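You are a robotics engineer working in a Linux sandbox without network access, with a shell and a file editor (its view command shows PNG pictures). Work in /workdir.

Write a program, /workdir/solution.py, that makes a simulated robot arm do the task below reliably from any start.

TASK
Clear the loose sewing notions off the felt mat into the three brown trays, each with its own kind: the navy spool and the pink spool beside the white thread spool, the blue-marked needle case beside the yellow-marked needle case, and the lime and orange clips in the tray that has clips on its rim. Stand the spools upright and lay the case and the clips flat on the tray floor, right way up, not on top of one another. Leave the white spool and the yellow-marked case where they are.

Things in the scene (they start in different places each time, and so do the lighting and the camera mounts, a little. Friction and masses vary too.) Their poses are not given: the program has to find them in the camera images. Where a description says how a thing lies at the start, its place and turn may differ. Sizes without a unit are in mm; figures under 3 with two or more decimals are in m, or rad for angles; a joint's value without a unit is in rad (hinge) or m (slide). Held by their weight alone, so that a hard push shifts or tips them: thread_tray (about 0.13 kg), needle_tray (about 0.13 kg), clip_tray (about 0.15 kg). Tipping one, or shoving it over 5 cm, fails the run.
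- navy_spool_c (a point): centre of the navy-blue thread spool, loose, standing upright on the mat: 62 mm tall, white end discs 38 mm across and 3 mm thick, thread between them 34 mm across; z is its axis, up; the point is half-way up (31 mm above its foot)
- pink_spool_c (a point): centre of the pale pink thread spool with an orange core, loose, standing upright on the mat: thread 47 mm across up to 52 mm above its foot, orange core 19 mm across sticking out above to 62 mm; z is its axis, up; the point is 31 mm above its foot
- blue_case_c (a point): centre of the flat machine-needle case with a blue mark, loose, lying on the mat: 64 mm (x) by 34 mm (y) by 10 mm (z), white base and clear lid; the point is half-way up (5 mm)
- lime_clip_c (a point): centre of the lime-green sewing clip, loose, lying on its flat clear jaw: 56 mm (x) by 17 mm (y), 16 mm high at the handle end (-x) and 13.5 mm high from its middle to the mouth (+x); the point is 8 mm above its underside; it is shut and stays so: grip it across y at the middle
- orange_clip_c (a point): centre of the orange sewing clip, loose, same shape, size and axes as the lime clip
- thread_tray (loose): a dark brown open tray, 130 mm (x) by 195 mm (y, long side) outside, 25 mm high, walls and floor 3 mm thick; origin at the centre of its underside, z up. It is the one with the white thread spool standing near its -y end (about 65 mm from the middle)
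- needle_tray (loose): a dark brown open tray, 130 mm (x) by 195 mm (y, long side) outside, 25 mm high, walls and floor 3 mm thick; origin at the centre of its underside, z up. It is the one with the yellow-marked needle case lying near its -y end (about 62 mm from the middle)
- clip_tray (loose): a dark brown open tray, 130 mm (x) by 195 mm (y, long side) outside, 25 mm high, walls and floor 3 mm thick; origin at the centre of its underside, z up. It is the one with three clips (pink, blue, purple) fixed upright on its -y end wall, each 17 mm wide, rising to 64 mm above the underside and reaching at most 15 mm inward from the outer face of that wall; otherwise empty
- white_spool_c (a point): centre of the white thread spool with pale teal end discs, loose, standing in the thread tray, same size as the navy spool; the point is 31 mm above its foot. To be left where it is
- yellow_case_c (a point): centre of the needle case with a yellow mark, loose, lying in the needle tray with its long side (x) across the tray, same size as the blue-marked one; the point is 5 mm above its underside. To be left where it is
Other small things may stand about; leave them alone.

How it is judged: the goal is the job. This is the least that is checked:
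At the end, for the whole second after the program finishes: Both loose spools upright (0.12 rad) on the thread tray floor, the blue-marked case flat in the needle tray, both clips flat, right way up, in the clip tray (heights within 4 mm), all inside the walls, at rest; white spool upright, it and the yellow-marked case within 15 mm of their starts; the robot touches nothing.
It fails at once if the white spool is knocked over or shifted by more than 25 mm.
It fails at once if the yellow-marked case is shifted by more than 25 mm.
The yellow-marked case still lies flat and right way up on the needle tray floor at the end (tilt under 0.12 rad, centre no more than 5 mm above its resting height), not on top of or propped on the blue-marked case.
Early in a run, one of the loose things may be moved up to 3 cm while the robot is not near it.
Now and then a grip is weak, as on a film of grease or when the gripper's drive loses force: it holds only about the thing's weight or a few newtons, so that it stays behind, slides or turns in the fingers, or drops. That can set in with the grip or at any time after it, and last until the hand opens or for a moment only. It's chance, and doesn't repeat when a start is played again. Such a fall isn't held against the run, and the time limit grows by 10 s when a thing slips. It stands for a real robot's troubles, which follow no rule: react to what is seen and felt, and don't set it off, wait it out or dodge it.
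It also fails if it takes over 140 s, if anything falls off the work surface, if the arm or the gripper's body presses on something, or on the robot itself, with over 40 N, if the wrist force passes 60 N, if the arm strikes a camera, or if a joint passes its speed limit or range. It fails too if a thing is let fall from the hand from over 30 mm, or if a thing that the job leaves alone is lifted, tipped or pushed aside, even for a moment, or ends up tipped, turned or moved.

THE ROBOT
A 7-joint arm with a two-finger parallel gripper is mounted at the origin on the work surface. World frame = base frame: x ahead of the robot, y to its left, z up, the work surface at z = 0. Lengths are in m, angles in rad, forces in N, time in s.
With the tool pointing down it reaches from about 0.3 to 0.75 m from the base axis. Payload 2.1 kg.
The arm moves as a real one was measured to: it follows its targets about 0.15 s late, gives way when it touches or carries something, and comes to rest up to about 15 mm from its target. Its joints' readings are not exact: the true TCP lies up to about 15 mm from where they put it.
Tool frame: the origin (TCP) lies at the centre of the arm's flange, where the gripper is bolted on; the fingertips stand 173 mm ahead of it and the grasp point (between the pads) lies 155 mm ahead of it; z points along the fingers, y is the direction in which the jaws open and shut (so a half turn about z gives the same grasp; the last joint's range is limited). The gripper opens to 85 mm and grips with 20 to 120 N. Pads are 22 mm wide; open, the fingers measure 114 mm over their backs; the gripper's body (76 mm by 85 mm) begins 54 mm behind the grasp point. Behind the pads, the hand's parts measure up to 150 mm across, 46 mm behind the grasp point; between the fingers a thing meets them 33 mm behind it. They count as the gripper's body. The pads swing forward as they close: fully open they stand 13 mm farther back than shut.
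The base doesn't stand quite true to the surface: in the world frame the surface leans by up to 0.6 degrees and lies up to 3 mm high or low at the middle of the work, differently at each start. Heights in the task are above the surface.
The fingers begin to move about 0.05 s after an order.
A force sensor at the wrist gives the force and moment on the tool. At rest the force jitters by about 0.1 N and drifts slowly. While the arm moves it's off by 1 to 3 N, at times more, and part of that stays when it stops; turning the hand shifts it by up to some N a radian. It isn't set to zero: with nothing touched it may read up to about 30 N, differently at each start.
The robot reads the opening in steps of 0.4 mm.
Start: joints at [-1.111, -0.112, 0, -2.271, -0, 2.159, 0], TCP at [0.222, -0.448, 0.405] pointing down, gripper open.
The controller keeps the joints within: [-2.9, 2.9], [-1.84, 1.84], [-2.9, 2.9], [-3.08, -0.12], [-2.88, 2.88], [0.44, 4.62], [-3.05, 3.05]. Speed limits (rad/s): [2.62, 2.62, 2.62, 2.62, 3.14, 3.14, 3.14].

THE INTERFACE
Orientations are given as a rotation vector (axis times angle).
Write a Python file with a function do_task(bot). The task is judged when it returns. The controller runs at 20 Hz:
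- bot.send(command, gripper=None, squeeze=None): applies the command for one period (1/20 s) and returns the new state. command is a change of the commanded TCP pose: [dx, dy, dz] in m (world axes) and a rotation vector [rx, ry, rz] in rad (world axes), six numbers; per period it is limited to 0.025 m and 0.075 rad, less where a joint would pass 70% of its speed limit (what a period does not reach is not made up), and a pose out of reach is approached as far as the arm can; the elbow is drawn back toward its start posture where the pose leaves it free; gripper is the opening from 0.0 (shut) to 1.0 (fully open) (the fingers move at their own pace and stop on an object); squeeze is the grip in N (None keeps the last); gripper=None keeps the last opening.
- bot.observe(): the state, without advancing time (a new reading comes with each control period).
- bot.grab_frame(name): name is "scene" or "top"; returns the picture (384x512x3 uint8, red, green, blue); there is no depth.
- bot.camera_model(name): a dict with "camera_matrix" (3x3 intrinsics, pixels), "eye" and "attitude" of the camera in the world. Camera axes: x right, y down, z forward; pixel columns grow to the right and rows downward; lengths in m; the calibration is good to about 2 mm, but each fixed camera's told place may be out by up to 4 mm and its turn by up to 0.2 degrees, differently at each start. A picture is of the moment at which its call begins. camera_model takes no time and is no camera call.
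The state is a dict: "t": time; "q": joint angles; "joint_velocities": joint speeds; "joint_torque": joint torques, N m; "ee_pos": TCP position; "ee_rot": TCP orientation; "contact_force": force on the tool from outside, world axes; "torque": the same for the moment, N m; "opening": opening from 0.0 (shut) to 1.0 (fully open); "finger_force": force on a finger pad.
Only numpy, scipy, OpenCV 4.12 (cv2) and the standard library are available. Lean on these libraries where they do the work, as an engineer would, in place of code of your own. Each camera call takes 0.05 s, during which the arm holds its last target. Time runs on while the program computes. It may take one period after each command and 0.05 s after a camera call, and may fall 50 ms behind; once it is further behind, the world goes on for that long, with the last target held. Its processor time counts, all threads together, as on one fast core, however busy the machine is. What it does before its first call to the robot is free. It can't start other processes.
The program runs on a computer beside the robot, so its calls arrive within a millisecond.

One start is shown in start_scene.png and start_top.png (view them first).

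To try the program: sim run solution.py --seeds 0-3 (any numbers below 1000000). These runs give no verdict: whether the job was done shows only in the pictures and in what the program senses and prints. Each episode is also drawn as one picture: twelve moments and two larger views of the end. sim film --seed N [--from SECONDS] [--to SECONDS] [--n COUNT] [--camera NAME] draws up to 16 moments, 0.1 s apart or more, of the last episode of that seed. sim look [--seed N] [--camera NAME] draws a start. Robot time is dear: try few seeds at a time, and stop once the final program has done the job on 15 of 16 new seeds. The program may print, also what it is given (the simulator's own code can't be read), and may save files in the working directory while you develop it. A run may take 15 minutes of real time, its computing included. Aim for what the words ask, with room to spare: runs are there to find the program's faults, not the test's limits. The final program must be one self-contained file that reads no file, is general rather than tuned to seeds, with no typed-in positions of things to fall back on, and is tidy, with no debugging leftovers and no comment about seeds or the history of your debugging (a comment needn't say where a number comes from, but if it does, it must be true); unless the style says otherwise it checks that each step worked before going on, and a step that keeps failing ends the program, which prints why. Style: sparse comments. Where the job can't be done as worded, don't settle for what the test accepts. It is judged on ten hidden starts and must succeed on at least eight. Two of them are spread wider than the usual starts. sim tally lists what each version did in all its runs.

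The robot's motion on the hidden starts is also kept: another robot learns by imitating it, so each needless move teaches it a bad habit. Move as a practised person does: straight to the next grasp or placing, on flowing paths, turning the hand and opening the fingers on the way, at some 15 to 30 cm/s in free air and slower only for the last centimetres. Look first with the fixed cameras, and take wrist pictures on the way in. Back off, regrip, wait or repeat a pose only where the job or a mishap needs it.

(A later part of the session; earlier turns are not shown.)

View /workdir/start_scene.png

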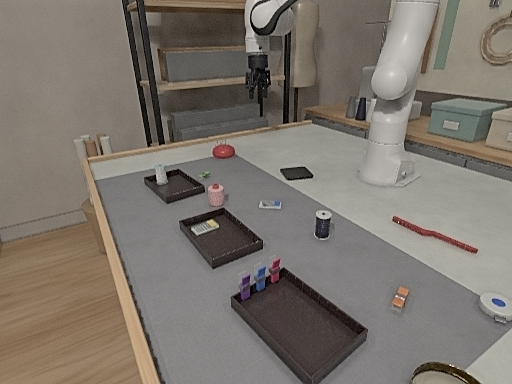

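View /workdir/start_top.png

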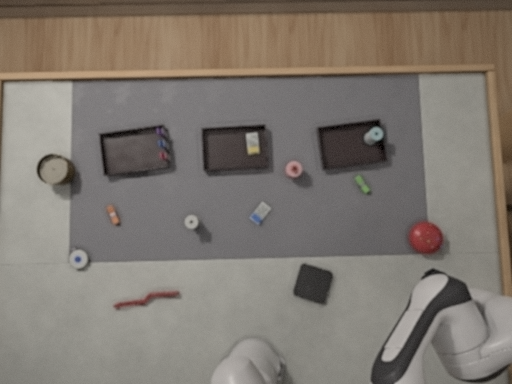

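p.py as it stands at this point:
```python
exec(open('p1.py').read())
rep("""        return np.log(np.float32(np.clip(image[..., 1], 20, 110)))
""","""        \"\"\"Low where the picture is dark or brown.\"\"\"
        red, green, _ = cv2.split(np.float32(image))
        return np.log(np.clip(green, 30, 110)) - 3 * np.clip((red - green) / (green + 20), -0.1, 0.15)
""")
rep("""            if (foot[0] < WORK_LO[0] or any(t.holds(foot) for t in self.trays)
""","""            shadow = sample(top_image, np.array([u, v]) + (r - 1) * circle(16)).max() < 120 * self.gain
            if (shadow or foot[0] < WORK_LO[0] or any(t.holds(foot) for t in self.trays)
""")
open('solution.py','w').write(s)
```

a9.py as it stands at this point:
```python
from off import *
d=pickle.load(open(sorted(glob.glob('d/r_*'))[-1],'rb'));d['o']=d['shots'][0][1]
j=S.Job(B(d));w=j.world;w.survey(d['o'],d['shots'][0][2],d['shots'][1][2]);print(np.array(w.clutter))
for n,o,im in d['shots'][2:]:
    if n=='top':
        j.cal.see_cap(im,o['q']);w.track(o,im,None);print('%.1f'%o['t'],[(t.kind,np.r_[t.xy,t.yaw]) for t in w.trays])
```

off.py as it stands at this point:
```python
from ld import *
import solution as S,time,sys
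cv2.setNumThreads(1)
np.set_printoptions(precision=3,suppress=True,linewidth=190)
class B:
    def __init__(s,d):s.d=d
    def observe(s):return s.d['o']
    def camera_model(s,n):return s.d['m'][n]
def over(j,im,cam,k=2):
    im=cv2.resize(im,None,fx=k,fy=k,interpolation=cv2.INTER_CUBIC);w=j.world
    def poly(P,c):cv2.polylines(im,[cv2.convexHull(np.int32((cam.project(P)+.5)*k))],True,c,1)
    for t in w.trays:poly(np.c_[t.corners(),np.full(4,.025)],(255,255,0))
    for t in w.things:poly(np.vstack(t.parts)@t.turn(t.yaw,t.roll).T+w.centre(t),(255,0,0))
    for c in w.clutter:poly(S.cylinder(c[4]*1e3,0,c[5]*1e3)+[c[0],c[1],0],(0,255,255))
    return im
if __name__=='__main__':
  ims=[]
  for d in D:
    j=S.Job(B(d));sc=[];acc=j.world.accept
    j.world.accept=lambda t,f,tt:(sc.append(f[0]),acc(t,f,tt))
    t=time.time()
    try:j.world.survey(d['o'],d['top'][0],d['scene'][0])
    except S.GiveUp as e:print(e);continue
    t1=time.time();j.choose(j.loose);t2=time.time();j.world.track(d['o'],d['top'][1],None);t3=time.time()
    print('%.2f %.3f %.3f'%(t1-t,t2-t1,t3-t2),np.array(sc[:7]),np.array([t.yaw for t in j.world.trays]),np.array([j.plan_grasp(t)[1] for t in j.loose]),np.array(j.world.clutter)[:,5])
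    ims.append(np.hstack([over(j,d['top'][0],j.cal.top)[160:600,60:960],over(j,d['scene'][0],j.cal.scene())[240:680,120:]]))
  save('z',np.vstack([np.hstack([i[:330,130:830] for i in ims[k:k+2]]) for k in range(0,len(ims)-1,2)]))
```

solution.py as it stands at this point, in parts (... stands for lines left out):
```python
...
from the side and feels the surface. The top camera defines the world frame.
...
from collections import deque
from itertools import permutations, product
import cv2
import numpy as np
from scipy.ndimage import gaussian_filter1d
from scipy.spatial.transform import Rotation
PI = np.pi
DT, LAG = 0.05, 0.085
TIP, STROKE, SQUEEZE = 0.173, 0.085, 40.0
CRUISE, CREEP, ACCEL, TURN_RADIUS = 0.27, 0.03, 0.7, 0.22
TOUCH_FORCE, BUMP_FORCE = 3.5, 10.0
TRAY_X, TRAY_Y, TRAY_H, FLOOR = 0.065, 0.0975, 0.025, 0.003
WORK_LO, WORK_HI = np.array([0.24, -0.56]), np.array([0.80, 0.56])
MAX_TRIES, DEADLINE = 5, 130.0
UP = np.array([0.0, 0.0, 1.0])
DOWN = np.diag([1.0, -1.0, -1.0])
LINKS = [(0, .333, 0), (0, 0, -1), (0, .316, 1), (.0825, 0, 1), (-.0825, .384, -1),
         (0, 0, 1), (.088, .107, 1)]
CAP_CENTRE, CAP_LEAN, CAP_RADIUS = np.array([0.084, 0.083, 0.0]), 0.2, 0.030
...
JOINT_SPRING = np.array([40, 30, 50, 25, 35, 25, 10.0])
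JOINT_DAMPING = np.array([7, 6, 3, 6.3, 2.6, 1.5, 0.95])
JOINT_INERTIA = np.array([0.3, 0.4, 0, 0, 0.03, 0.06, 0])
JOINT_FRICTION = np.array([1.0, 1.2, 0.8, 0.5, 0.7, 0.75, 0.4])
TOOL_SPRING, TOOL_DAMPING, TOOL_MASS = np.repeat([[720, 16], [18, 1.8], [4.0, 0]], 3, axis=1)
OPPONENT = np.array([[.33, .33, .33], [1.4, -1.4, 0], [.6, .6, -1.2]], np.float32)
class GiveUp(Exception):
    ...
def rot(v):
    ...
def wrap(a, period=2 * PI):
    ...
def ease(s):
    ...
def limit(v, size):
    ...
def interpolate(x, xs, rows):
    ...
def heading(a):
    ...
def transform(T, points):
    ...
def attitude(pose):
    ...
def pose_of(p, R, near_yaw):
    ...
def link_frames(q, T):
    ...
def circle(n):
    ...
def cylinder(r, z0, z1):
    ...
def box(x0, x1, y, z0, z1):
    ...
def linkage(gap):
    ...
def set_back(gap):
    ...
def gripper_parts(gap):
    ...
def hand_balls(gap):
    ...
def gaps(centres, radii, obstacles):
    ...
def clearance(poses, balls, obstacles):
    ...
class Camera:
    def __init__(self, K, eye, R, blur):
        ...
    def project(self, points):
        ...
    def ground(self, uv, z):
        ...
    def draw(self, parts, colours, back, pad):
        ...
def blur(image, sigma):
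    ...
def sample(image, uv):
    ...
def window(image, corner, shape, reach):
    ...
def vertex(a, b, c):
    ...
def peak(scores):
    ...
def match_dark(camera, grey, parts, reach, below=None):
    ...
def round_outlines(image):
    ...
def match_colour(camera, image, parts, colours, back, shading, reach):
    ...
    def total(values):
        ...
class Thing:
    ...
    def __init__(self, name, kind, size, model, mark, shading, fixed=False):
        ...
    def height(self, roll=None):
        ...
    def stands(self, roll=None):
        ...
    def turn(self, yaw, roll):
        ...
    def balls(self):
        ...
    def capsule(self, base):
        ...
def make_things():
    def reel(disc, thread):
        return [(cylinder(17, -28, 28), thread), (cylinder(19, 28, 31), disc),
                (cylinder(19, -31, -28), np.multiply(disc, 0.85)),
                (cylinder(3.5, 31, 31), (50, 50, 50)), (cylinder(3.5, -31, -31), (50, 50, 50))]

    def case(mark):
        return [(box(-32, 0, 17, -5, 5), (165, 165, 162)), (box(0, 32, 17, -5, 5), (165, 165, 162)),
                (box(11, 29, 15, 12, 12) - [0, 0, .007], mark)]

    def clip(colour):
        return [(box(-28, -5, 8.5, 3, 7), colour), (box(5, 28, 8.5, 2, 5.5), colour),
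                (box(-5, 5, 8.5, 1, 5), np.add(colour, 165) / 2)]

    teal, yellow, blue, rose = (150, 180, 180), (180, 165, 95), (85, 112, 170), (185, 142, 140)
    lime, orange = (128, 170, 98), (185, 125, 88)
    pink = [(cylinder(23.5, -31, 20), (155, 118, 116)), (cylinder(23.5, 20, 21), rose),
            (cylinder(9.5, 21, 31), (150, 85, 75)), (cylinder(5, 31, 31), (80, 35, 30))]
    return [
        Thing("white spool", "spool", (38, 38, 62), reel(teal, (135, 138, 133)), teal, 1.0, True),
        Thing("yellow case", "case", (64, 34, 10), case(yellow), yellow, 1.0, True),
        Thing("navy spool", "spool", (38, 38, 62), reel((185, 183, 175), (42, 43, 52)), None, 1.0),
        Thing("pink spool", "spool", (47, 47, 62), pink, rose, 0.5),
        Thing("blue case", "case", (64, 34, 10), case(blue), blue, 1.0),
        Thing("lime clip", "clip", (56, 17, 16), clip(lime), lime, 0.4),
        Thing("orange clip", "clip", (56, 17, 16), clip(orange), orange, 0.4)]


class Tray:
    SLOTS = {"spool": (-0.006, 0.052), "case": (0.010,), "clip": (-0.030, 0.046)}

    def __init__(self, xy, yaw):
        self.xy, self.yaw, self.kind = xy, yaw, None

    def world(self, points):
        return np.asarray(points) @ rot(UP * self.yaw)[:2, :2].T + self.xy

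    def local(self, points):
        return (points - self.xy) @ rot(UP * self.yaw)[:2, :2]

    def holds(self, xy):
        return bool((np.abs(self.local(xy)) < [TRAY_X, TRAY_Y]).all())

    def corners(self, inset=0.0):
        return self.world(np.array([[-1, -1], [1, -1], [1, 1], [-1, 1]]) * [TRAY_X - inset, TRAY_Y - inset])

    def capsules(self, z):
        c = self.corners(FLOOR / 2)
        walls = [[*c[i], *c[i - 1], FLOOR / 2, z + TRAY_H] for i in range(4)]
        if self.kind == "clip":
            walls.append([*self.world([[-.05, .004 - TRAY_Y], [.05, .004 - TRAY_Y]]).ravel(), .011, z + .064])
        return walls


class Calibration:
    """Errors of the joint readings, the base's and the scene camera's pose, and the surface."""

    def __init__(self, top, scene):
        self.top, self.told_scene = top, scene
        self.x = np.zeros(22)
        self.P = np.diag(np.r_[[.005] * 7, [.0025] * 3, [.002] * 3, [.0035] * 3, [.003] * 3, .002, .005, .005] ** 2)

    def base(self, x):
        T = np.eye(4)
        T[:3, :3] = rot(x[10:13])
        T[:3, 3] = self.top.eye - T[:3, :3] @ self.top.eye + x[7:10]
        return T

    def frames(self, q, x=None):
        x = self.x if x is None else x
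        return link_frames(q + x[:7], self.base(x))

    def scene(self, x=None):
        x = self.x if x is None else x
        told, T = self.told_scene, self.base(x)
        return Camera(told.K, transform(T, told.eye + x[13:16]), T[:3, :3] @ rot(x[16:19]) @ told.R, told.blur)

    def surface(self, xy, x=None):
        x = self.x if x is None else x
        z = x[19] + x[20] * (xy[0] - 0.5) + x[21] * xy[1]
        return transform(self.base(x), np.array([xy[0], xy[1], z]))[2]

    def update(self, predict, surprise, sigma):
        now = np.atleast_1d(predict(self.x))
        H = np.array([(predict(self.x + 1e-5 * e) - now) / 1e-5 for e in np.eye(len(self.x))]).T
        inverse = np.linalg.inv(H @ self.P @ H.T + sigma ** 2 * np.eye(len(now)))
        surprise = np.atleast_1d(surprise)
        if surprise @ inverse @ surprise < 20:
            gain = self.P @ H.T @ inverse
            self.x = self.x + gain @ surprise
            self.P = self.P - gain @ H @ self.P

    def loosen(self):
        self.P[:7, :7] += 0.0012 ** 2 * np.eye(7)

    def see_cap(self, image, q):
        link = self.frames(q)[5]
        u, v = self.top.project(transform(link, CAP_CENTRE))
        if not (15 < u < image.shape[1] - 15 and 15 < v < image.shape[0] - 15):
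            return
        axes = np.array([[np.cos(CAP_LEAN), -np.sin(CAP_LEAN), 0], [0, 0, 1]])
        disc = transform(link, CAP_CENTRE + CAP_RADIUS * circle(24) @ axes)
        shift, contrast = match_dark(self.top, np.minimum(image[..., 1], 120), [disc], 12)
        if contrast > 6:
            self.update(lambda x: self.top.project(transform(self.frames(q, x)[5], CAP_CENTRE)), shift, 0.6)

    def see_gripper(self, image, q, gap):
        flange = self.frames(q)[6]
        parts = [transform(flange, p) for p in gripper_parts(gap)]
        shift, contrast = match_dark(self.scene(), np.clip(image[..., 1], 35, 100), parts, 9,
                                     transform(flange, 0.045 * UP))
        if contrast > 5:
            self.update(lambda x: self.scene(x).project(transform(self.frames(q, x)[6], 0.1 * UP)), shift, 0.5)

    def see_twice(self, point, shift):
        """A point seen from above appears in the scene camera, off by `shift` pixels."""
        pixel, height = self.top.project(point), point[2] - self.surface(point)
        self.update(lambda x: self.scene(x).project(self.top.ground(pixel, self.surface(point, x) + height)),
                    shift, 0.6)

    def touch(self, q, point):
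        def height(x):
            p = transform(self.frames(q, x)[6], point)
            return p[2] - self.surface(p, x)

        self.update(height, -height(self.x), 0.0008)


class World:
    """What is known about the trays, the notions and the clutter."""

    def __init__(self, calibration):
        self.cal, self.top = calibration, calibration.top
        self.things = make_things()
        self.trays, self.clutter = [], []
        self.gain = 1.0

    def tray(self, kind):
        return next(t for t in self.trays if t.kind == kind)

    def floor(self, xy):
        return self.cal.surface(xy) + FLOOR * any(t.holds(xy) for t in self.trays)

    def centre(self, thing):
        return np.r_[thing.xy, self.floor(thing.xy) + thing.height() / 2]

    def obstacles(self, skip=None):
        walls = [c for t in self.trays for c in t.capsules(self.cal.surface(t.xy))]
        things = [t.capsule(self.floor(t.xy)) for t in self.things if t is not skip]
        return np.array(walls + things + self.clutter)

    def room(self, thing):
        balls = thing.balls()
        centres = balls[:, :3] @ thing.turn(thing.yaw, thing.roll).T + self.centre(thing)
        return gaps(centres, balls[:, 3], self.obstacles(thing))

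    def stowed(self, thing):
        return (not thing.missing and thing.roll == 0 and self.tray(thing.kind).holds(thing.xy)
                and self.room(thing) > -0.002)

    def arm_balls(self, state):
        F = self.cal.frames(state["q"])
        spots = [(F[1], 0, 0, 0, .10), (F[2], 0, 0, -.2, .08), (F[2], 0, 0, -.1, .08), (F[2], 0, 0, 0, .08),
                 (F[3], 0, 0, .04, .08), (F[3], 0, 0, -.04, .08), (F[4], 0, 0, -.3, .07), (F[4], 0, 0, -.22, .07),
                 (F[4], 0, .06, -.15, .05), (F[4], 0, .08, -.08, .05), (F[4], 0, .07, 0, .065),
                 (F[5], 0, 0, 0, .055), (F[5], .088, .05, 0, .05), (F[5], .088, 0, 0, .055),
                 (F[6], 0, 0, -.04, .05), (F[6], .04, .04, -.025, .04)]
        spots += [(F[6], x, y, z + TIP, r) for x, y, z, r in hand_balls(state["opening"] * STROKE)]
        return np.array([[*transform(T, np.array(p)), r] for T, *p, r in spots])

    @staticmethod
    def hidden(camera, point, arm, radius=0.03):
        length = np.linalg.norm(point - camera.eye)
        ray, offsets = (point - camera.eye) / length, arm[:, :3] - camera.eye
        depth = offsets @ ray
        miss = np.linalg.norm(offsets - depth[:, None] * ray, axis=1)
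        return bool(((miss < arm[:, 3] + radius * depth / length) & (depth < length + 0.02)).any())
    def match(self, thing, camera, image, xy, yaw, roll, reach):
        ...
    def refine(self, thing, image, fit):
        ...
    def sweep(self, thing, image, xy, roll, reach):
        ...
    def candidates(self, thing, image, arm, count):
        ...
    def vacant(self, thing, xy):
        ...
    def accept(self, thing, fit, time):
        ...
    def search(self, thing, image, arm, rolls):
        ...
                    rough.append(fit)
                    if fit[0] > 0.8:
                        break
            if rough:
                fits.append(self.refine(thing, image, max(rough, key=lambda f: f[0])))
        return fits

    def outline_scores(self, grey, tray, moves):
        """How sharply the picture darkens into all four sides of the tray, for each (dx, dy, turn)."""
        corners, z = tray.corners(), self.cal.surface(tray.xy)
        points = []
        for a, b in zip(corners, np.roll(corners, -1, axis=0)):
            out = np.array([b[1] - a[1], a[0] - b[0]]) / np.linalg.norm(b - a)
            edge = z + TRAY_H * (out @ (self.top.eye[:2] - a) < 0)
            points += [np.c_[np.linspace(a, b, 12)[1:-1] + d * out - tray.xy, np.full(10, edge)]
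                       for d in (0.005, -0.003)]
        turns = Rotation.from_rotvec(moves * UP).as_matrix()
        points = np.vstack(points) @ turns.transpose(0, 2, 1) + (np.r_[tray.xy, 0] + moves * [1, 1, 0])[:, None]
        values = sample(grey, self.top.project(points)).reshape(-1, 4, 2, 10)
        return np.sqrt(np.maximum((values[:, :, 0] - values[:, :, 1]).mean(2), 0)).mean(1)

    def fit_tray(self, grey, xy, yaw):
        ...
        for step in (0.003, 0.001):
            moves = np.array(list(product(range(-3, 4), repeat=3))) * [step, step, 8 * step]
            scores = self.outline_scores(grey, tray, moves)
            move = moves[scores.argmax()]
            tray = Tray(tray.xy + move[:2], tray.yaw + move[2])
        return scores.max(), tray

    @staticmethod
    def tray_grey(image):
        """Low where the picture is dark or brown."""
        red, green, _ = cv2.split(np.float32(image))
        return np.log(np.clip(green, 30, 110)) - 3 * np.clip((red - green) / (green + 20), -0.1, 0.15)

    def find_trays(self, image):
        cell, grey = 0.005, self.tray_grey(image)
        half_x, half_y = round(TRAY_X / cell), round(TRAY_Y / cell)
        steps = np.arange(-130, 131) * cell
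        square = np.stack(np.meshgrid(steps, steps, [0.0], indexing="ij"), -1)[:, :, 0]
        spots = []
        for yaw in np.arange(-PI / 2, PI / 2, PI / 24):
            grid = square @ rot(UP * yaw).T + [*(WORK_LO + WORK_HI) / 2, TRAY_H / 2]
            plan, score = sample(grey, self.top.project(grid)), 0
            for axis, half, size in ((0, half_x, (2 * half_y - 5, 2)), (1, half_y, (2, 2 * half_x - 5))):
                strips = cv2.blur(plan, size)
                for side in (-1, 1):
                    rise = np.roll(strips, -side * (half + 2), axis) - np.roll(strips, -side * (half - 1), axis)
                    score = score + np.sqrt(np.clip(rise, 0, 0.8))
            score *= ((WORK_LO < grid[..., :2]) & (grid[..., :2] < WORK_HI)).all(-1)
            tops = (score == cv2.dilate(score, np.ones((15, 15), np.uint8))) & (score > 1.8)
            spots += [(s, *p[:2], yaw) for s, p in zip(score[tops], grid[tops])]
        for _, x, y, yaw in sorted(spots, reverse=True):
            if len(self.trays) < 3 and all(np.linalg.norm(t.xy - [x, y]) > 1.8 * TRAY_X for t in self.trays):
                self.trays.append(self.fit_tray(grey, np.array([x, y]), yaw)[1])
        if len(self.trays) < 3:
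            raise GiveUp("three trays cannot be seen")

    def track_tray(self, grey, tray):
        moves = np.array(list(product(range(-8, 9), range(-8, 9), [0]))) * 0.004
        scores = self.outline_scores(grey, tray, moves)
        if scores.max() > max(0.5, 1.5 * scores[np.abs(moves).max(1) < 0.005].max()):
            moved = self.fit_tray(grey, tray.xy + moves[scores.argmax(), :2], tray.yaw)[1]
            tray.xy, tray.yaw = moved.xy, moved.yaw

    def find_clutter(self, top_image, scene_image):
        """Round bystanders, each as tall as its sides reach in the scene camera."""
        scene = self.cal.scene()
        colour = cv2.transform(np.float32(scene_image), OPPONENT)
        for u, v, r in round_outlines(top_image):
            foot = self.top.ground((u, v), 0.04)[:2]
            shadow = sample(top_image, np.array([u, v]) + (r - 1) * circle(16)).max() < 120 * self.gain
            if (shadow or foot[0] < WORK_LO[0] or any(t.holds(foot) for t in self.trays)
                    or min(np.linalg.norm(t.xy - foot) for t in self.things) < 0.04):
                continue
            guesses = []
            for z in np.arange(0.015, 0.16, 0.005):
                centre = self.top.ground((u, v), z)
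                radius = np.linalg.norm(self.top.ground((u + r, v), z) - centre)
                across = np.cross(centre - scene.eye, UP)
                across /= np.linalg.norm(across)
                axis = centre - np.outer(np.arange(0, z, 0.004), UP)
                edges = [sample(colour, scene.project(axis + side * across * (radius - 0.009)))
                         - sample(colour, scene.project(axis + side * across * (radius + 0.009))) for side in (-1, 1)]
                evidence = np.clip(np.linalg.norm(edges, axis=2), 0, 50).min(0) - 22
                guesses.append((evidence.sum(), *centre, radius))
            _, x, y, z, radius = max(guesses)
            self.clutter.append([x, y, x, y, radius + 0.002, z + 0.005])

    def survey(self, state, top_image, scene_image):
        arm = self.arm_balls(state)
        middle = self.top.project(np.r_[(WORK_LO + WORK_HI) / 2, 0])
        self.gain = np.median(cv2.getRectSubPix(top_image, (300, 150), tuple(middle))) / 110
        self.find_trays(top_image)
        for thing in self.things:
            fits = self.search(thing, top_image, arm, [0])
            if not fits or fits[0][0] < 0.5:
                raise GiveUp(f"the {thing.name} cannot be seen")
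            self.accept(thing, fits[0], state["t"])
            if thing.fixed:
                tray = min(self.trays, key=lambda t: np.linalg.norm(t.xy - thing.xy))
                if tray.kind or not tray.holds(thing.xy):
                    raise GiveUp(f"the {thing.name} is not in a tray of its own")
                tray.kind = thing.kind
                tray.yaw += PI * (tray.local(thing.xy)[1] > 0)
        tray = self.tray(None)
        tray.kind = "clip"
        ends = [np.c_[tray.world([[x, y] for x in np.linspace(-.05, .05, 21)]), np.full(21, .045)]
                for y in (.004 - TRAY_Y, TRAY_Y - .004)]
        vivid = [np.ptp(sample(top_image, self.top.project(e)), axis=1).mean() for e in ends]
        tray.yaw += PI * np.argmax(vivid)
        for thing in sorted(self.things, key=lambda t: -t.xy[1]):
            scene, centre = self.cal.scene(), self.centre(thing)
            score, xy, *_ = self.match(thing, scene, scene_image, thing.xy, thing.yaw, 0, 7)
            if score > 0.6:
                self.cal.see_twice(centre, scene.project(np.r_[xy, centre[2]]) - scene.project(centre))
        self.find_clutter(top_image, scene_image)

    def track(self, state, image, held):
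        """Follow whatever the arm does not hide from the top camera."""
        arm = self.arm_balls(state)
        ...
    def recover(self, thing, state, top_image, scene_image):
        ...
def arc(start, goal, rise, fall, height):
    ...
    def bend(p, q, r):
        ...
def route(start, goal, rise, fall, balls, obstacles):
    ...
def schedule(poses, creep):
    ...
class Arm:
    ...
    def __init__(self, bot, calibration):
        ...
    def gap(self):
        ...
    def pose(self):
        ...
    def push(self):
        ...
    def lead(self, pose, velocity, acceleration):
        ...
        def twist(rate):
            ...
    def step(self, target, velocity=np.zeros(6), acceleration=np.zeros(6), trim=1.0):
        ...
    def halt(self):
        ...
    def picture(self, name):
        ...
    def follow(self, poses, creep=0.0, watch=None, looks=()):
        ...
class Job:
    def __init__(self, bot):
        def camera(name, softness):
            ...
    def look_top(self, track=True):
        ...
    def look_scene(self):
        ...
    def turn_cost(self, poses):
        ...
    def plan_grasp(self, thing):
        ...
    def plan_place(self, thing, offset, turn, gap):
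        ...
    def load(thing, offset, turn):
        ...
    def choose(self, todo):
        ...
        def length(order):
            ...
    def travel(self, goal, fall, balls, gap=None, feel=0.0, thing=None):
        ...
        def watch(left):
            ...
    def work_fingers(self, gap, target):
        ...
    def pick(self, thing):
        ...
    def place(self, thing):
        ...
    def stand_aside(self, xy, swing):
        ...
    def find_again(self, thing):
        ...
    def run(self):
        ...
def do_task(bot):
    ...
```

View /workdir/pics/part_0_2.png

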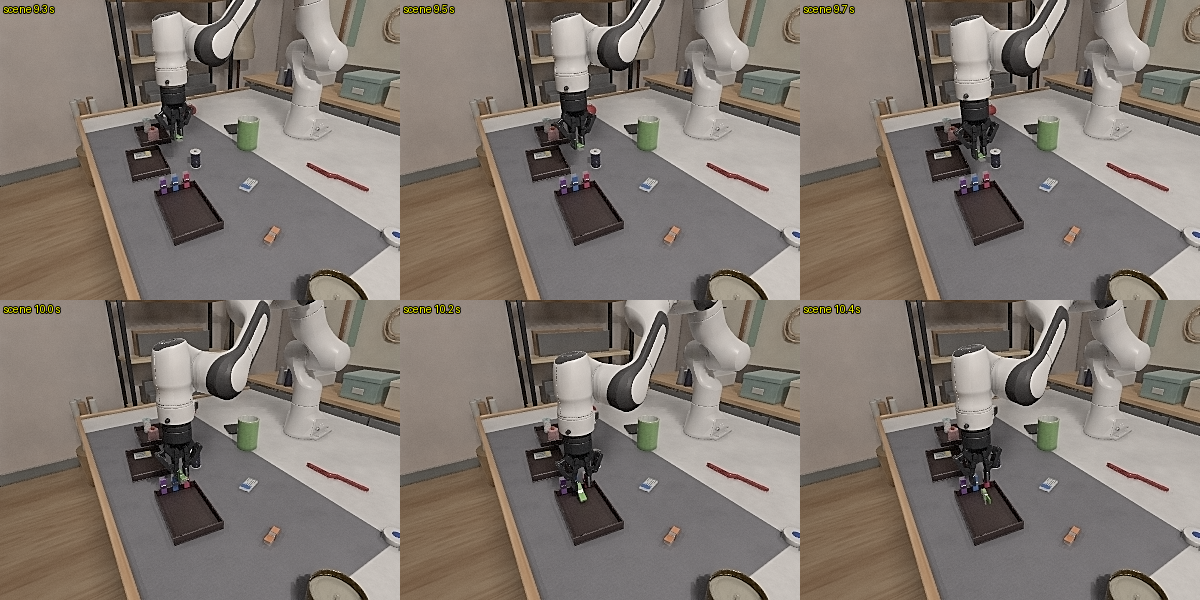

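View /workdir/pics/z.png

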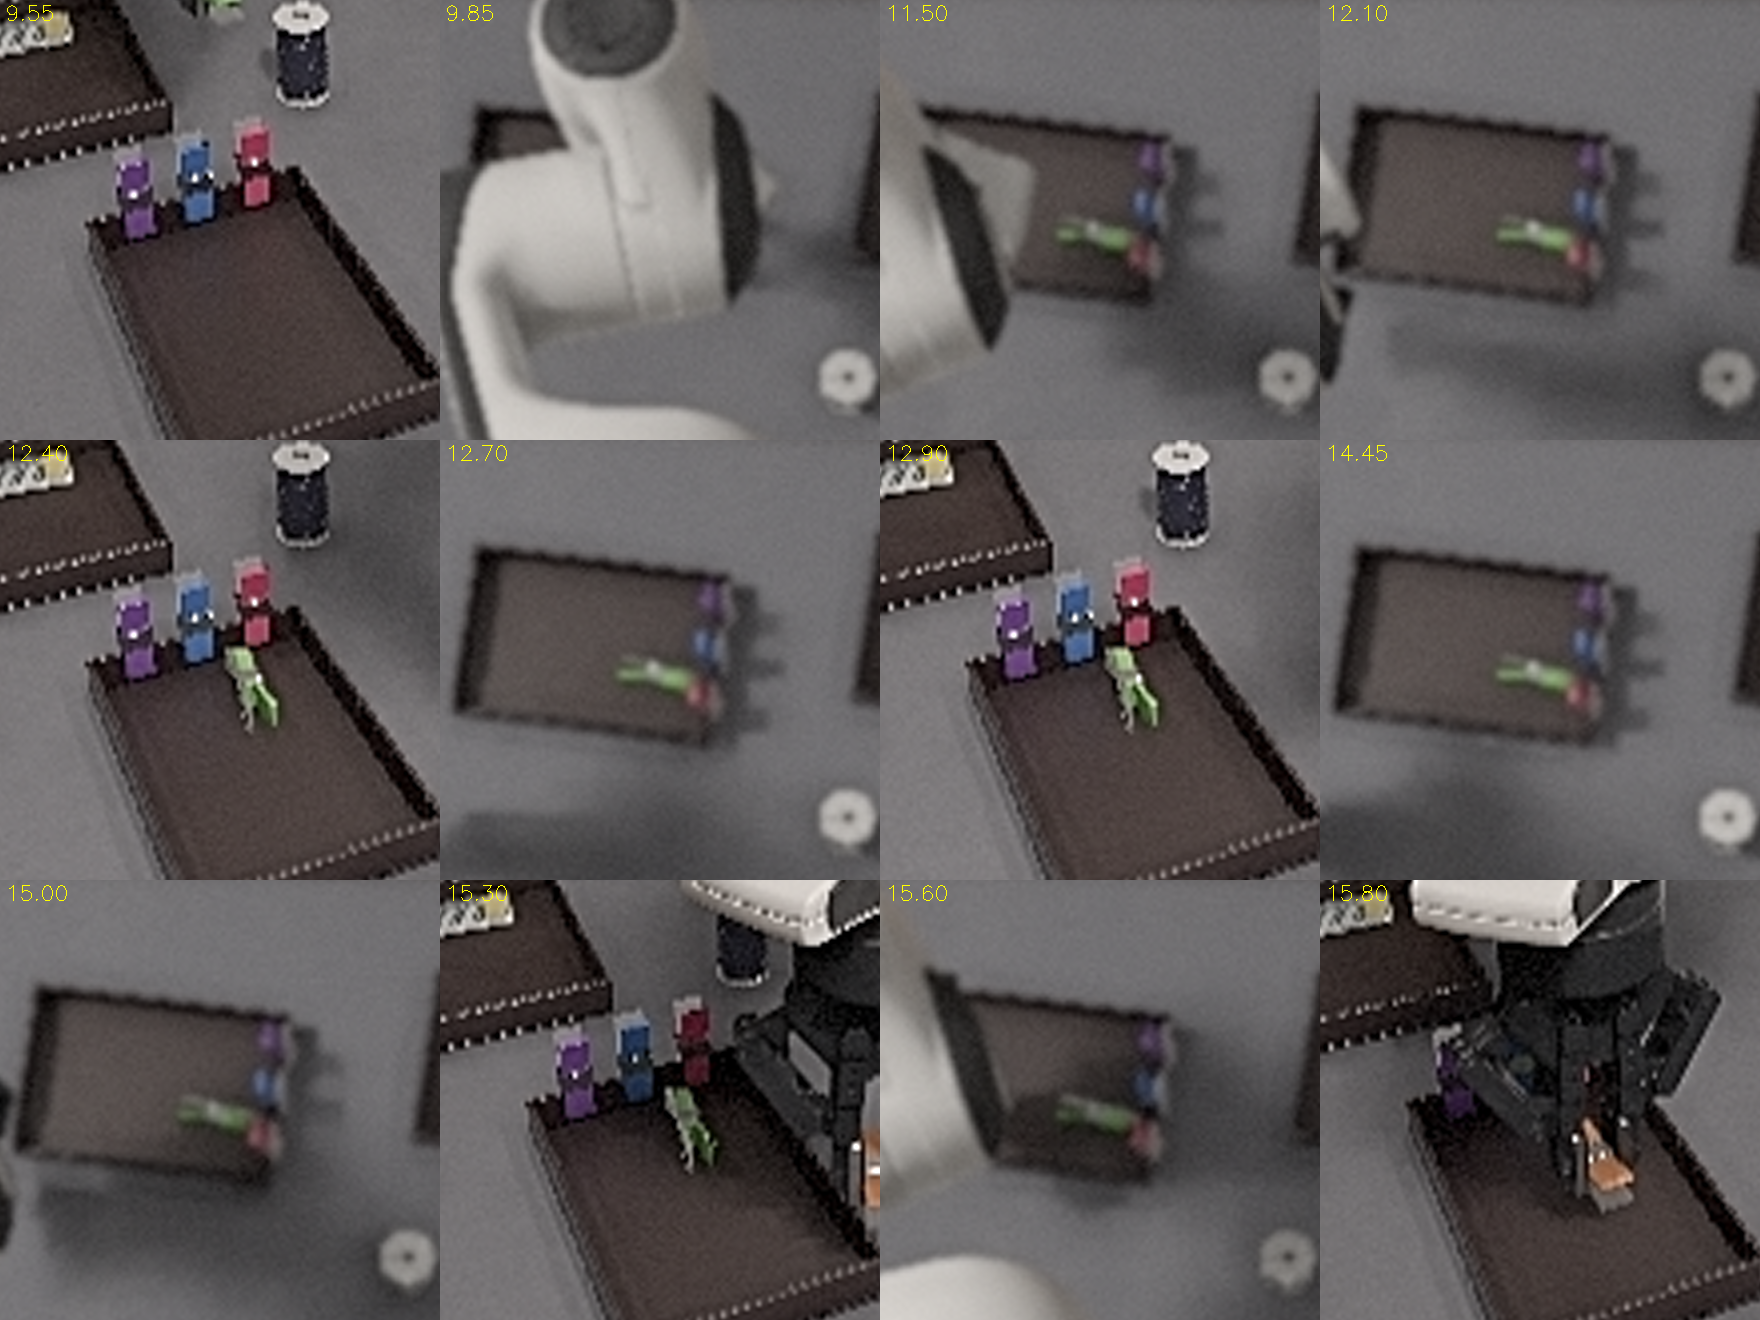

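```bash
cd /workdir; sed -i "s/\[-1\],'rb'/[int(sys.argv[1])],'rb'/" a9.py; sed -i "s/;print(np.array(w.clutter))/;print([(t.kind,np.r_[t.xy,t.yaw]) for t in w.trays],[e for e in d['ev'] if e[1]=='place'])/" a9.py; python3 a9.py 4 | head -14
```

```text
[('case', array([ 0.696, -0.103, -0.155])), ('spool', array([ 0.598, -0.33 , -0.139])), ('clip', array([ 0.674,  0.178, -0.051]))] [(5.45, 'place', 'pink spool', array([ 0.605, -0.278]), np.float64(-0.2617993877991494), 0, True), (10.25, 'place', 'lime clip', array([0.672, 0.148]), np.float64(1.5198966328953227), 0, True), (16.7, 'place', 'orange clip', array([0.691, 0.222]), np.float64(1.5198966328953225), 0, True), (22.6, 'place', 'blue case', array([ 0.698, -0.093]), np.float64(-0.15489969389957392), 0, True), (28.4, 'place', 'navy spool', array([ 0.597, -0.336]), np.float64(-1.3089969389957472), 0, True)]
1.2 [('case', array([ 0.696, -0.103, -0.155])), ('spool', array([ 0.598, -0.33 , -0.139])), ('clip', array([ 0.674,  0.178, -0.051]))]
1.8 [('case', array([ 0.696, -0.103, -0.155])), ('spool', array([ 0.598, -0.33 , -0.139])), ('clip', array([ 0.674,  0.178, -0.051]))]
3.7 [('case', array([ 0.696, -0.103, -0.155])), ('spool', array([ 0.598, -0.33 , -0.139])), ('clip', array([ 0.674,  0.178, -0.051]))]
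4.2 [('case', array([ 0.696, -0.103, -0.155])), ('spool', array([ 0.598, -0.33 , -0.139])), ('clip', array([ 0.674,  0.178, -0.051]))]
6.2 [('case', array([ 0.696, -0.103, -0.155])), ('spool', array([ 0.598, -0.33 , -0.139])), ('clip', array([ 0.674,  0.178, -0.051]))]
6.8 [('case', array([ 0.696, -0.103, -0.155])), ('spool', array([ 0.598, -0.33 , -0.139])), ('clip', array([ 0.674,  0.178, -0.051]))]
8.7 [('case', array([ 0.696, -0.103, -0.155])), ('spool', array([ 0.598, -0.33 , -0.139])), ('clip', array([ 0.674,  0.178, -0.051]))]
9.2 [('case', array([ 0.696, -0.103, -0.155])), ('spool', array([ 0.598, -0.33 , -0.139])), ('clip', array([ 0.674,  0.178, -0.051]))]
9.8 [('case', array([ 0.696, -0.103, -0.155])), ('spool', array([ 0.598, -0.33 , -0.139])), ('clip', array([ 0.674,  0.178, -0.051]))]
11.5 [('case', array([ 0.696, -0.103, -0.155])), ('spool', array([ 0.598, -0.33 , -0.139])), ('clip', array([ 0.674,  0.178, -0.051]))]
12.1 [('case', array([ 0.696, -0.103, -0.155])), ('spool', array([ 0.598, -0.33 , -0.139])), ('clip', array([ 0.674,  0.178, -0.051]))]
12.7 [('case', array([ 0.696, -0.103, -0.155])), ('spool', array([ 0.598, -0.33 , -0.139])), ('clip', array([ 0.683,  0.2  , -0.099]))]
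14.4 [('case', array([ 0.696, -0.103, -0.155])), ('spool', array([ 0.598, -0.33 , -0.139])), ('clip', array([ 0.683,  0.2  , -0.099]))]
```

```bash
cd /workdir; cat > p.py <<'E'
exec(open('p1.py').read())
a=s.index("    def outline_scores");b=s.index("    @staticmethod\n    def tray_grey")
s=s[:a]+'''    def outline_scores(self, views, tray, moves):
        """How sharply each (camera, picture) darkens into the tray's sides, for each (dx, dy, turn)."""
        corners, z = tray.corners(), self.cal.surface(tray.xy)
        turns = Rotation.from_rotvec(moves * UP).as_matrix().transpose(0, 2, 1)
        middles = (np.r_[tray.xy, 0] + moves * [1, 1, 0])[:, None]
        scores = []
        for (camera, grey), (a, b) in product(views, zip(corners, np.roll(corners, -1, axis=0))):
            far = (camera.eye[:2] - a) @ [b[1] - a[1], a[0] - b[0]] < 0
            side = np.c_[np.linspace(a, b, 12)[1:-1] - tray.xy, np.full(10, z + TRAY_H * far)]
            uv = camera.project(side @ turns + middles)
            along = uv[0, -1] - uv[0, 0]
            out = np.array([-along[1], along[0]]) / np.linalg.norm(along)
            rise = sample(grey, uv + 1.6 * out) - sample(grey, uv - 1.2 * out)
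            scores.append(np.sqrt(np.clip(rise, 0, 1).mean(1)))
        return np.mean(scores, 0)

    def fit_tray(self, views, tray):
        for step, count, turn in ((0.004, 7, 0.05), (0.002, 3, 0.025), (0.001, 2, 0.01)):
            shifts = np.arange(-count, count + 1) * step
            moves = np.array(list(product(shifts, shifts, np.arange(-2, 3) * turn)))
            move = moves[self.outline_scores(views, tray, moves).argmax()]
            tray.xy, tray.yaw = tray.xy + move[:2], tray.yaw + move[2]

'''+s[b:]
rep("self.trays.append(self.fit_tray(grey, np.array([x, y]), yaw)[1])","self.trays.append(Tray(np.array([x, y]), yaw))")
a=s.index("    def track_tray");b=s.index("    def find_clutter")
s=s[:a]+'''    def track_tray(self, grey, tray):
        moves = np.array(list(product(range(-8, 9), range(-8, 9), [0]))) * 0.004
        scores = self.outline_scores([(self.top, grey)], tray, moves)
        if scores.max() > max(0.6, 1.4 * scores[np.abs(moves).max(1) < 0.005].max()):
            self.fit_tray([(self.top, grey)], tray)

'''+s[b:]
a=s.index("            if thing.fixed:\n");b=s.index("        self.find_clutter(top_image")
s=s[:a]+'''        for thing in sorted(self.things, key=lambda t: -t.xy[1]):
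            scene, centre = self.cal.scene(), self.centre(thing)
            score, xy, *_ = self.match(thing, scene, scene_image, thing.xy, thing.yaw, 0, 7)
            if score > 0.6:
                self.cal.see_twice(centre, scene.project(np.r_[xy, centre[2]]) - scene.project(centre))
        views = [(self.top, self.tray_grey(top_image)), (self.cal.scene(), self.tray_grey(scene_image))]
        for tray in self.trays:
            self.fit_tray(views, tray)
        self.name_trays(top_image)
'''+s[b:]
rep("    def survey(",'''    def name_trays(self, image):
        """Tell the trays by what is in or on them, and turn each so that this is at its -y end."""
        for thing in (t for t in self.things if t.fixed):
            tray = min(self.trays, key=lambda t: np.linalg.norm(t.xy - thing.xy))
            if tray.kind or not tray.holds(thing.xy):
                raise GiveUp(f"the {thing.name} is not in a tray of its own")
            tray.kind = thing.kind
            tray.yaw += PI * (tray.local(thing.xy)[1] > 0)
        tray = self.tray(None)
        tray.kind = "clip"
        ends = [np.c_[tray.world([[x, y] for x in np.linspace(-.05, .05, 21)]), np.full(21, .045)]
                for y in (.004 - TRAY_Y, TRAY_Y - .004)]
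        tray.yaw += PI * np.argmax([np.ptp(sample(image, self.top.project(e)), axis=1).mean() for e in ends])

    def survey(''')
rep('"clip": (-0.030, 0.046)','"clip": (-0.026, 0.048)')
open('solution.py','w').write(s)
E
python3 p.py; python3 - <<'E'
s=open('/workdir/off.py').read()
s=s[:s.index("  save('z',")]+"""  save('z',np.vstack([np.hstack([i[:330,130:830] for i in ims[k:k+2]]) for k in range(0,len(ims)-1,2)]))
  save('z2',np.vstack([np.hstack([i[30:,900:1500] for i in ims[k:k+3]]) for k in range(0,len(ims)-2,3)]))
"""
open('/workdir/off.py','w').write(s)
E
python3 off.py | cut -c1-90;  python3 a9.py 4 | tail -1
```

View /workdir/pics/z2.png

```text
1.74 0.046 0.070 [0.938 0.949 0.888 0.935 0.918 0.898 0.919] [-0.025  0.141  0.025] [0.061
1.74 0.046 0.057 [0.929 0.954 0.926 0.933 0.921 0.914 0.9  ] [-0.121 -0.141  0.075] [0.042
1.98 0.044 0.061 [0.939 0.957 0.904 0.944 0.928 0.906 0.797] [-0.116 -0.096 -0.091] [0.032
1.67 0.042 0.058 [0.919 0.952 0.945 0.91  0.937 0.901 0.875] [-0.131 -0.065 -0.07 ] [0.053
1.75 0.036 0.057 [0.921 0.913 0.934 0.911 0.923 0.838 0.927] [ 0.035  0.015 -0.106] [0.034
1.73 0.035 0.055 [0.908 0.95  0.941 0.877 0.913 0.911 0.925] [-0.081 -0.156  0.   ] [0.042
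1.67 0.037 0.056 [0.946 0.946 0.954 0.947 0.933 0.879 0.919] [-0.046 -0.04   0.116] [0.026
1.71 0.037 0.067 [0.883 0.918 0.92  0.901 0.94  0.904 0.937] [-0.05  -0.081  0.096] [0.049
1.71 0.035 0.070 [0.891 0.954 0.879 0.952 0.939 0.904 0.913] [-0.041  0.141 -0.066] [0.11 
1.61 0.036 0.054 [0.919 0.954 0.897 0.87  0.916 0.905 0.936] [ 0.091 -0.116  0.115] [0.05 
1.66 0.040 0.056 [0.945 0.96  0.903 0.925 0.909 0.907 0.911] [-0.03   0.071 -0.126] [0.068
1.64 0.043 0.073 [0.844 0.953 0.938 0.682 0.906 0.916 0.924] [ 0.106 -0.141 -0.061] [0.072
1.59 0.035 0.060 [0.942 0.946 0.927 0.94  0.86  0.885 0.88 ] [ 0.01  -0.116 -0.106] [0.069
2.05 0.039 0.055 [0.935 0.963 0.767 0.94  0.875 0.828 0.904] [-0.121 -0.141  0.025] [0.03 
30.9 [('case', array([ 0.698, -0.101, -0.116])), ('spool', array([ 0.6  , -0.32 , -0.096])), ('clip', array([ 0.684,  0.203, -0.106]))]
```

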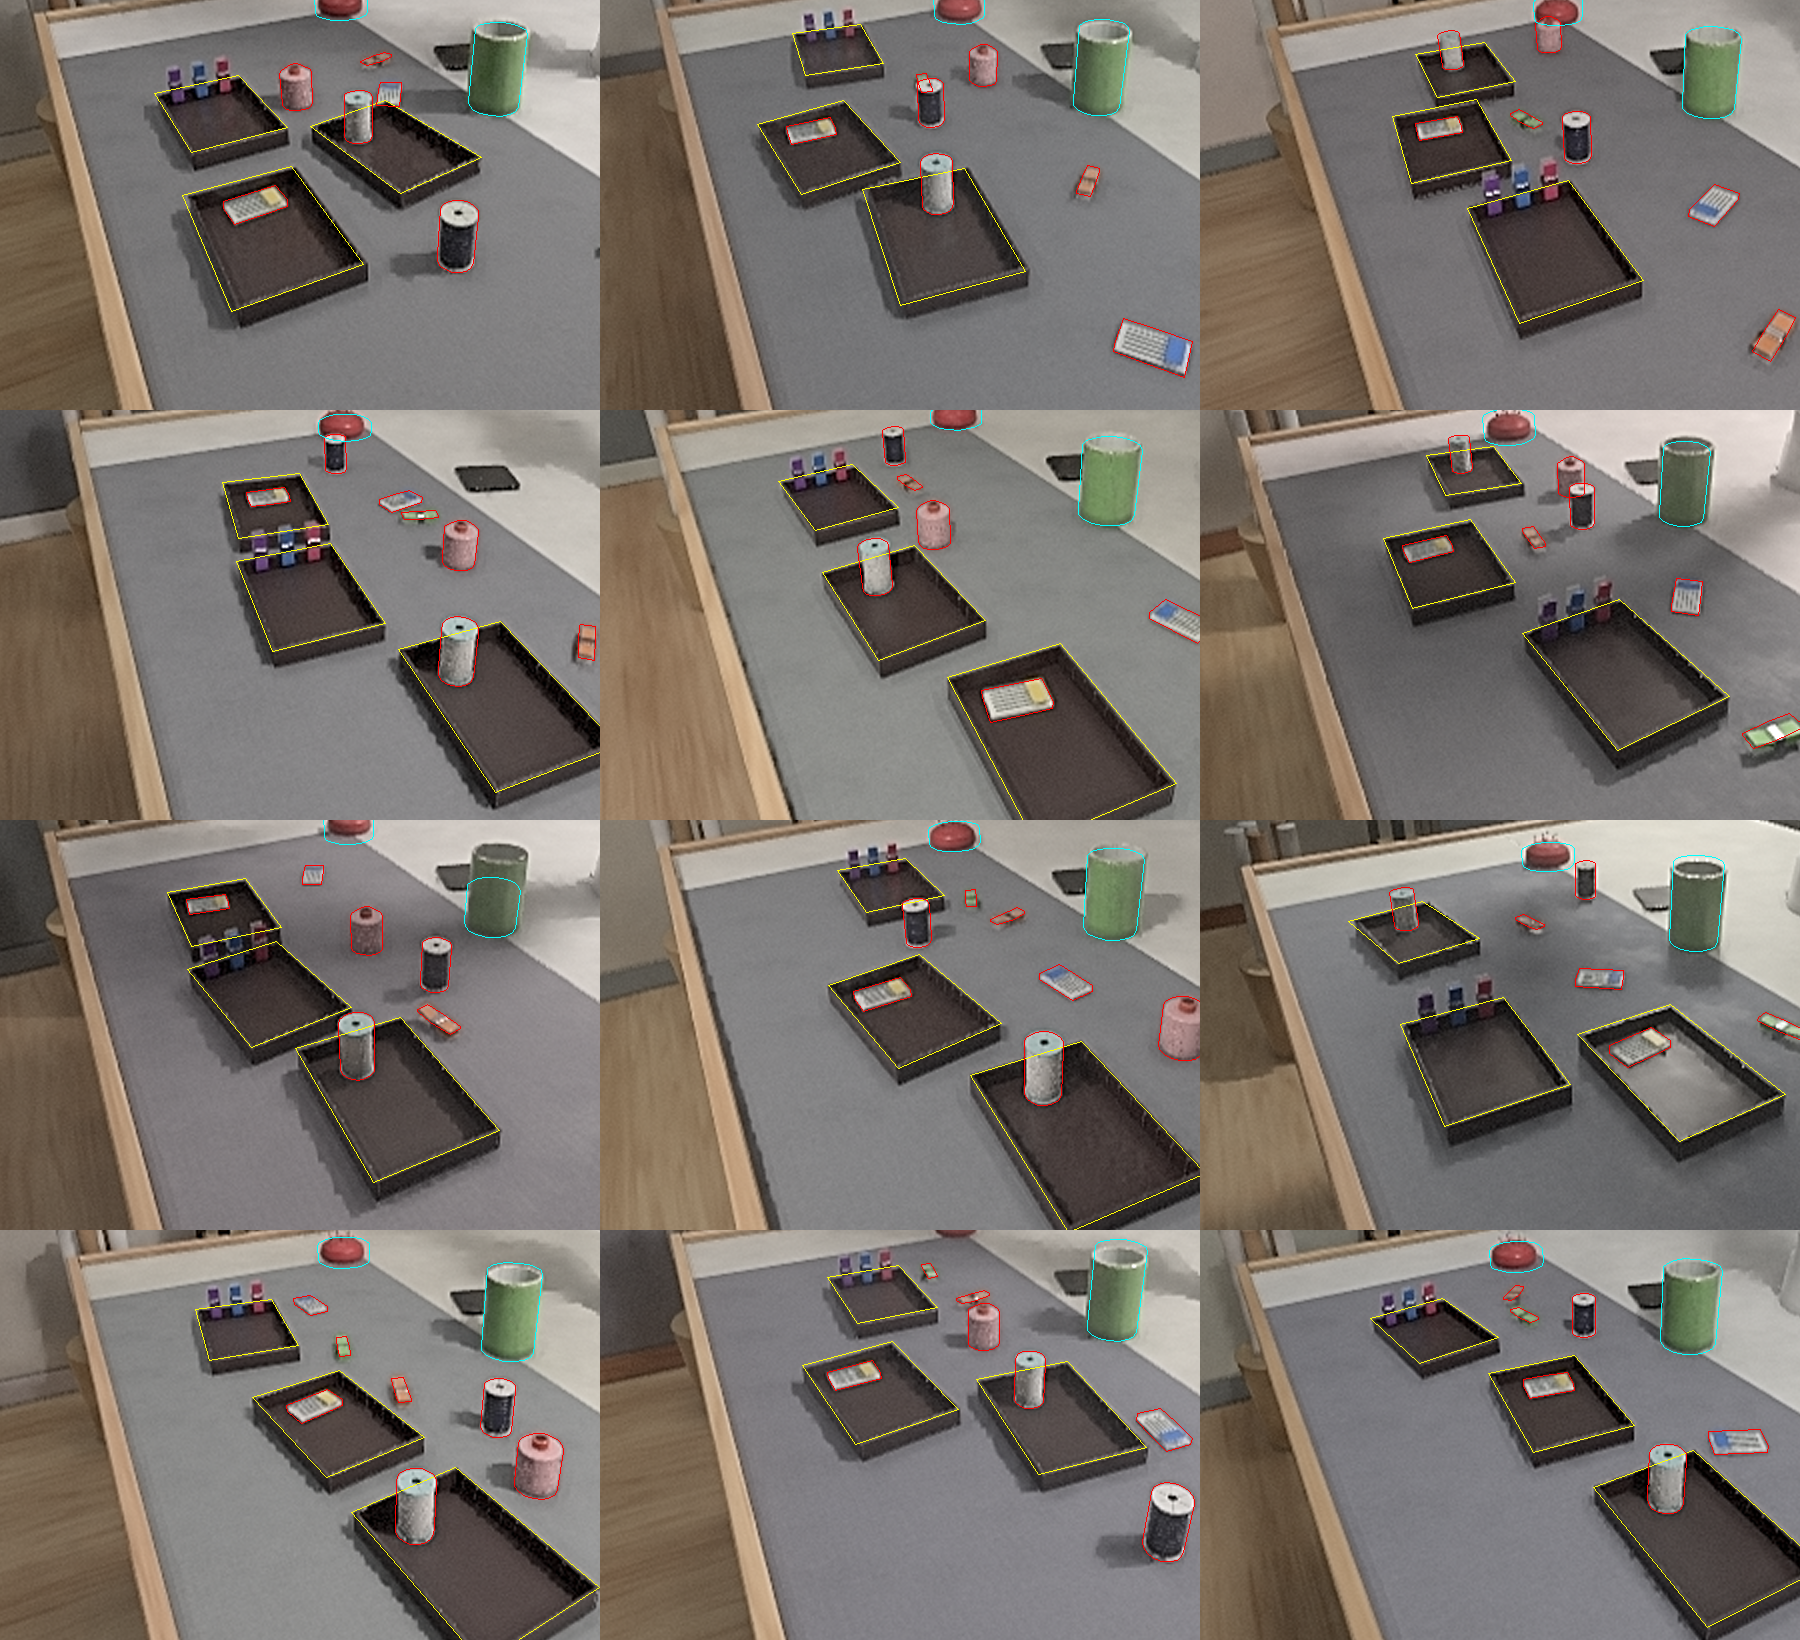

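```bash
cd /workdir; cat > a11.py <<'E'
from off import *
from scipy.optimize import least_squares
R=[pickle.load(open(f,'rb')) for f in sorted(glob.glob('d/r_*'))[1:]]
runs=[];caps=[]
for d in R:
    d['o']=d['shots'][0][1];j=S.Job(B(d));c=j.cal;M=[];up=c.update;cur=[None]
    def u(f,s,sig): M.append((cur[0],f,np.atleast_1d(f(c.x))+s,sig,np.atleast_1d(s)));up(f,s,sig)
    c.update=u;cur[0]=('twice',0,None);P0=np.diag(c.P).copy()
    j.world.survey(d['o'],d['shots'][0][2],d['shots'][1][2])
    ev=[(o['t'],n,o,im) for n,o,im in d['shots'][2:]]
    for k,e in enumerate(d['ev']):
        if e[1]=='travel' and e[2]=='contact' and not e[3]:
            o=min((l[0] for l in d['log']),key=lambda o:abs(o['t']-e[0]));ev.append((o['t'],'touch',o,None))
    for t,n,o,im in sorted(ev,key=lambda e:e[0]):
        cur[0]=(n,t,o);c.P[:7,:7]+=.0005**2*np.eye(7)
        if n=='top':c.see_cap(im,o['q']);caps.append((c.top,c.frames(o['q'])[5],im))
        elif n=='scene':c.see_gripper(im,o['q'],o['opening']*.085)
        else:c.touch(o['q'],S.UP*(S.TIP-S.set_back(o['opening']*.085)))
    runs.append((c,M,P0));print(len(ev),len(M))
best=[]
for lean in (.1,.15,.2,.25,.3):
  for r in (.027,.028,.029,.030,.031):
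    ax=np.array([[np.cos(lean),-np.sin(lean),0],[0,0,1]])
    best.append((np.mean([S.match_dark(t,np.minimum(im[...,1],120),[S.transform(T,S.CAP_CENTRE+r*S.circle(24)@ax)],8)[1] for t,T,im in caps[::4]]),lean,r))
print(sorted(best)[-4:])
# linearise
C0=S.CAP_CENTRE.copy();n=len(runs);A=[];b=[];tag=[]
for i,(c,M,P0) in enumerate(runs):
    for (k,t,o),f,z,sig,s in M:
        f0=np.atleast_1d(f(c.x));H=np.array([(f(c.x+1e-5*e)-f0)/1e-5 for e in np.eye(22)]).T.reshape(len(f0),22)
        row=np.zeros((len(f0),22*n+5));row[:,22*i:22*i+22]=H
        if k=='top':
            T=c.frames(o['q'])[5];row[:,-5:-2]=np.array([(c.top.project(S.transform(T,C0+1e-5*e))-f0)/1e-5 for e in np.eye(3)]).T
        if k=='scene':row[:,-2]=(c.scene().project(S.transform(c.frames(o['q'])[6],(.1+1e-5)*S.UP))-f0)/1e-5
        if k=='touch':row[:,-1]=1
        A.append(row/sig);b.append((z-f0+H@c.x)/sig);tag+=[(i,k,t,sig,a) for a in range(len(f0))]
A=np.vstack(A);b=np.concatenate(b);pr=np.diag(1/np.sqrt(np.r_[np.tile(P0,n),[.01**2]*3,.003**2,.001**2]))
w=np.ones(len(b))
for _ in range(5):
    AA=np.vstack([A*w[:,None],pr]);x=np.linalg.lstsq(AA,np.r_[b*w,np.zeros(len(pr))],rcond=None)[0];r=b-A@x;w=1/np.sqrt(1+(r/2)**2)
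print('glob',x[-5:]*1e3,np.sqrt(np.diag(np.linalg.inv(AA.T@AA)))[-5:]*1e3)
np.set_printoptions(precision=1);print(x[:-5].reshape(n,22)*1e3);print(x[:-5].reshape(n,22).mean(0)*1e3);print(x[:-5].reshape(n,22).std(0)*1e3)
for k in('twice','top','scene','touch'):
    for a in(0,1):
        v=np.array([rr*t[3] for rr,t in zip(r,tag) if t[1]==k and t[4]==a])
        if len(v):print(k,a,len(v),'%.4f %.4f %.4f'%(v.mean(),v.std(),abs(v).max()))
if len(sys.argv)>1:print([(t[1],round(t[2],1),round(float(rr*t[3]),2)) for rr,t in zip(r,tag) if t[0]==1])
E
python3 a11.py
```

```text
45 49
50 55
48 53
49 53
67 70
[(np.float64(17.871877915518624), 0.1, 0.03), (np.float64(19.82270554133824), 0.2, 0.031), (np.float64(20.954546574183873), 0.15, 0.031), (np.float64(21.018638365609306), 0.1, 0.031)]
glob [  7.226 -14.108   3.159  -0.482  -0.506] [0.796 1.586 0.591 0.836 0.72 ]
[[ 1.   3.9  2.6 -8.1  2.  -7.8  0.  -1.5  4.4 -1.5  1.8  2.2 -0.7  1.7  2.3  0.4 -4.8 -0.6 -0.2 -0.4 -5.  -1.9]
 [ 1.4  8.3  0.9 -4.4  1.1 -3.1  0.  -1.   0.8 -2.9  0.4  0.9 -1.3  2.6  0.6  0.8  1.3 -1.  -2.1 -1.3  1.6  8.2]
 [ 0.   2.4  5.3 -8.7 -0.5 -5.6 -0.  -1.3 -1.4  1.1 -0.9  0.1 -0.3  1.5  0.8  0.4 -2.8 -2.6 -1.4 -1.4  4.3  0.8]
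 [ 2.4  4.9 -0.  -6.8  2.5 -3.6  0.   1.6 -0.2  1.   1.1 -1.  -0.5  4.6  0.2  3.8 -2.6 -0.1 -0.  -0.1 -0.1  5.7]
 [ 0.6  7.2  3.  -6.7  1.5 -4.2  0.  -1.5 -0.1 -2.2  0.7  1.9 -1.1  2.9 -0.3 -2.2  0.3 -1.2 -1.1  1.4 -3.4 -1. ]]
[ 1.1  5.4  2.4 -6.9  1.3 -4.8  0.  -0.7  0.7 -0.9  0.6  0.8 -0.8  2.7  0.7  0.7 -1.7 -1.1 -1.  -0.4 -0.5  2.3]
[0.8 2.2 1.8 1.5 1.  1.7 0.  1.2 2.  1.7 0.9 1.2 0.4 1.1 0.9 1.9 2.2 0.8 0.8 1.  3.4 3.9]
twice 0 26 -0.0777 0.3547 0.8944
twice 1 26 0.0237 0.3686 0.9935
top 0 134 -0.0094 0.2902 1.4737
top 1 134 0.0119 0.6301 1.9624
scene 0 103 0.0122 0.2728 1.3137
scene 1 103 -0.0641 0.7660 2.8544
touch 0 17 -0.0001 0.0004 0.0012
```

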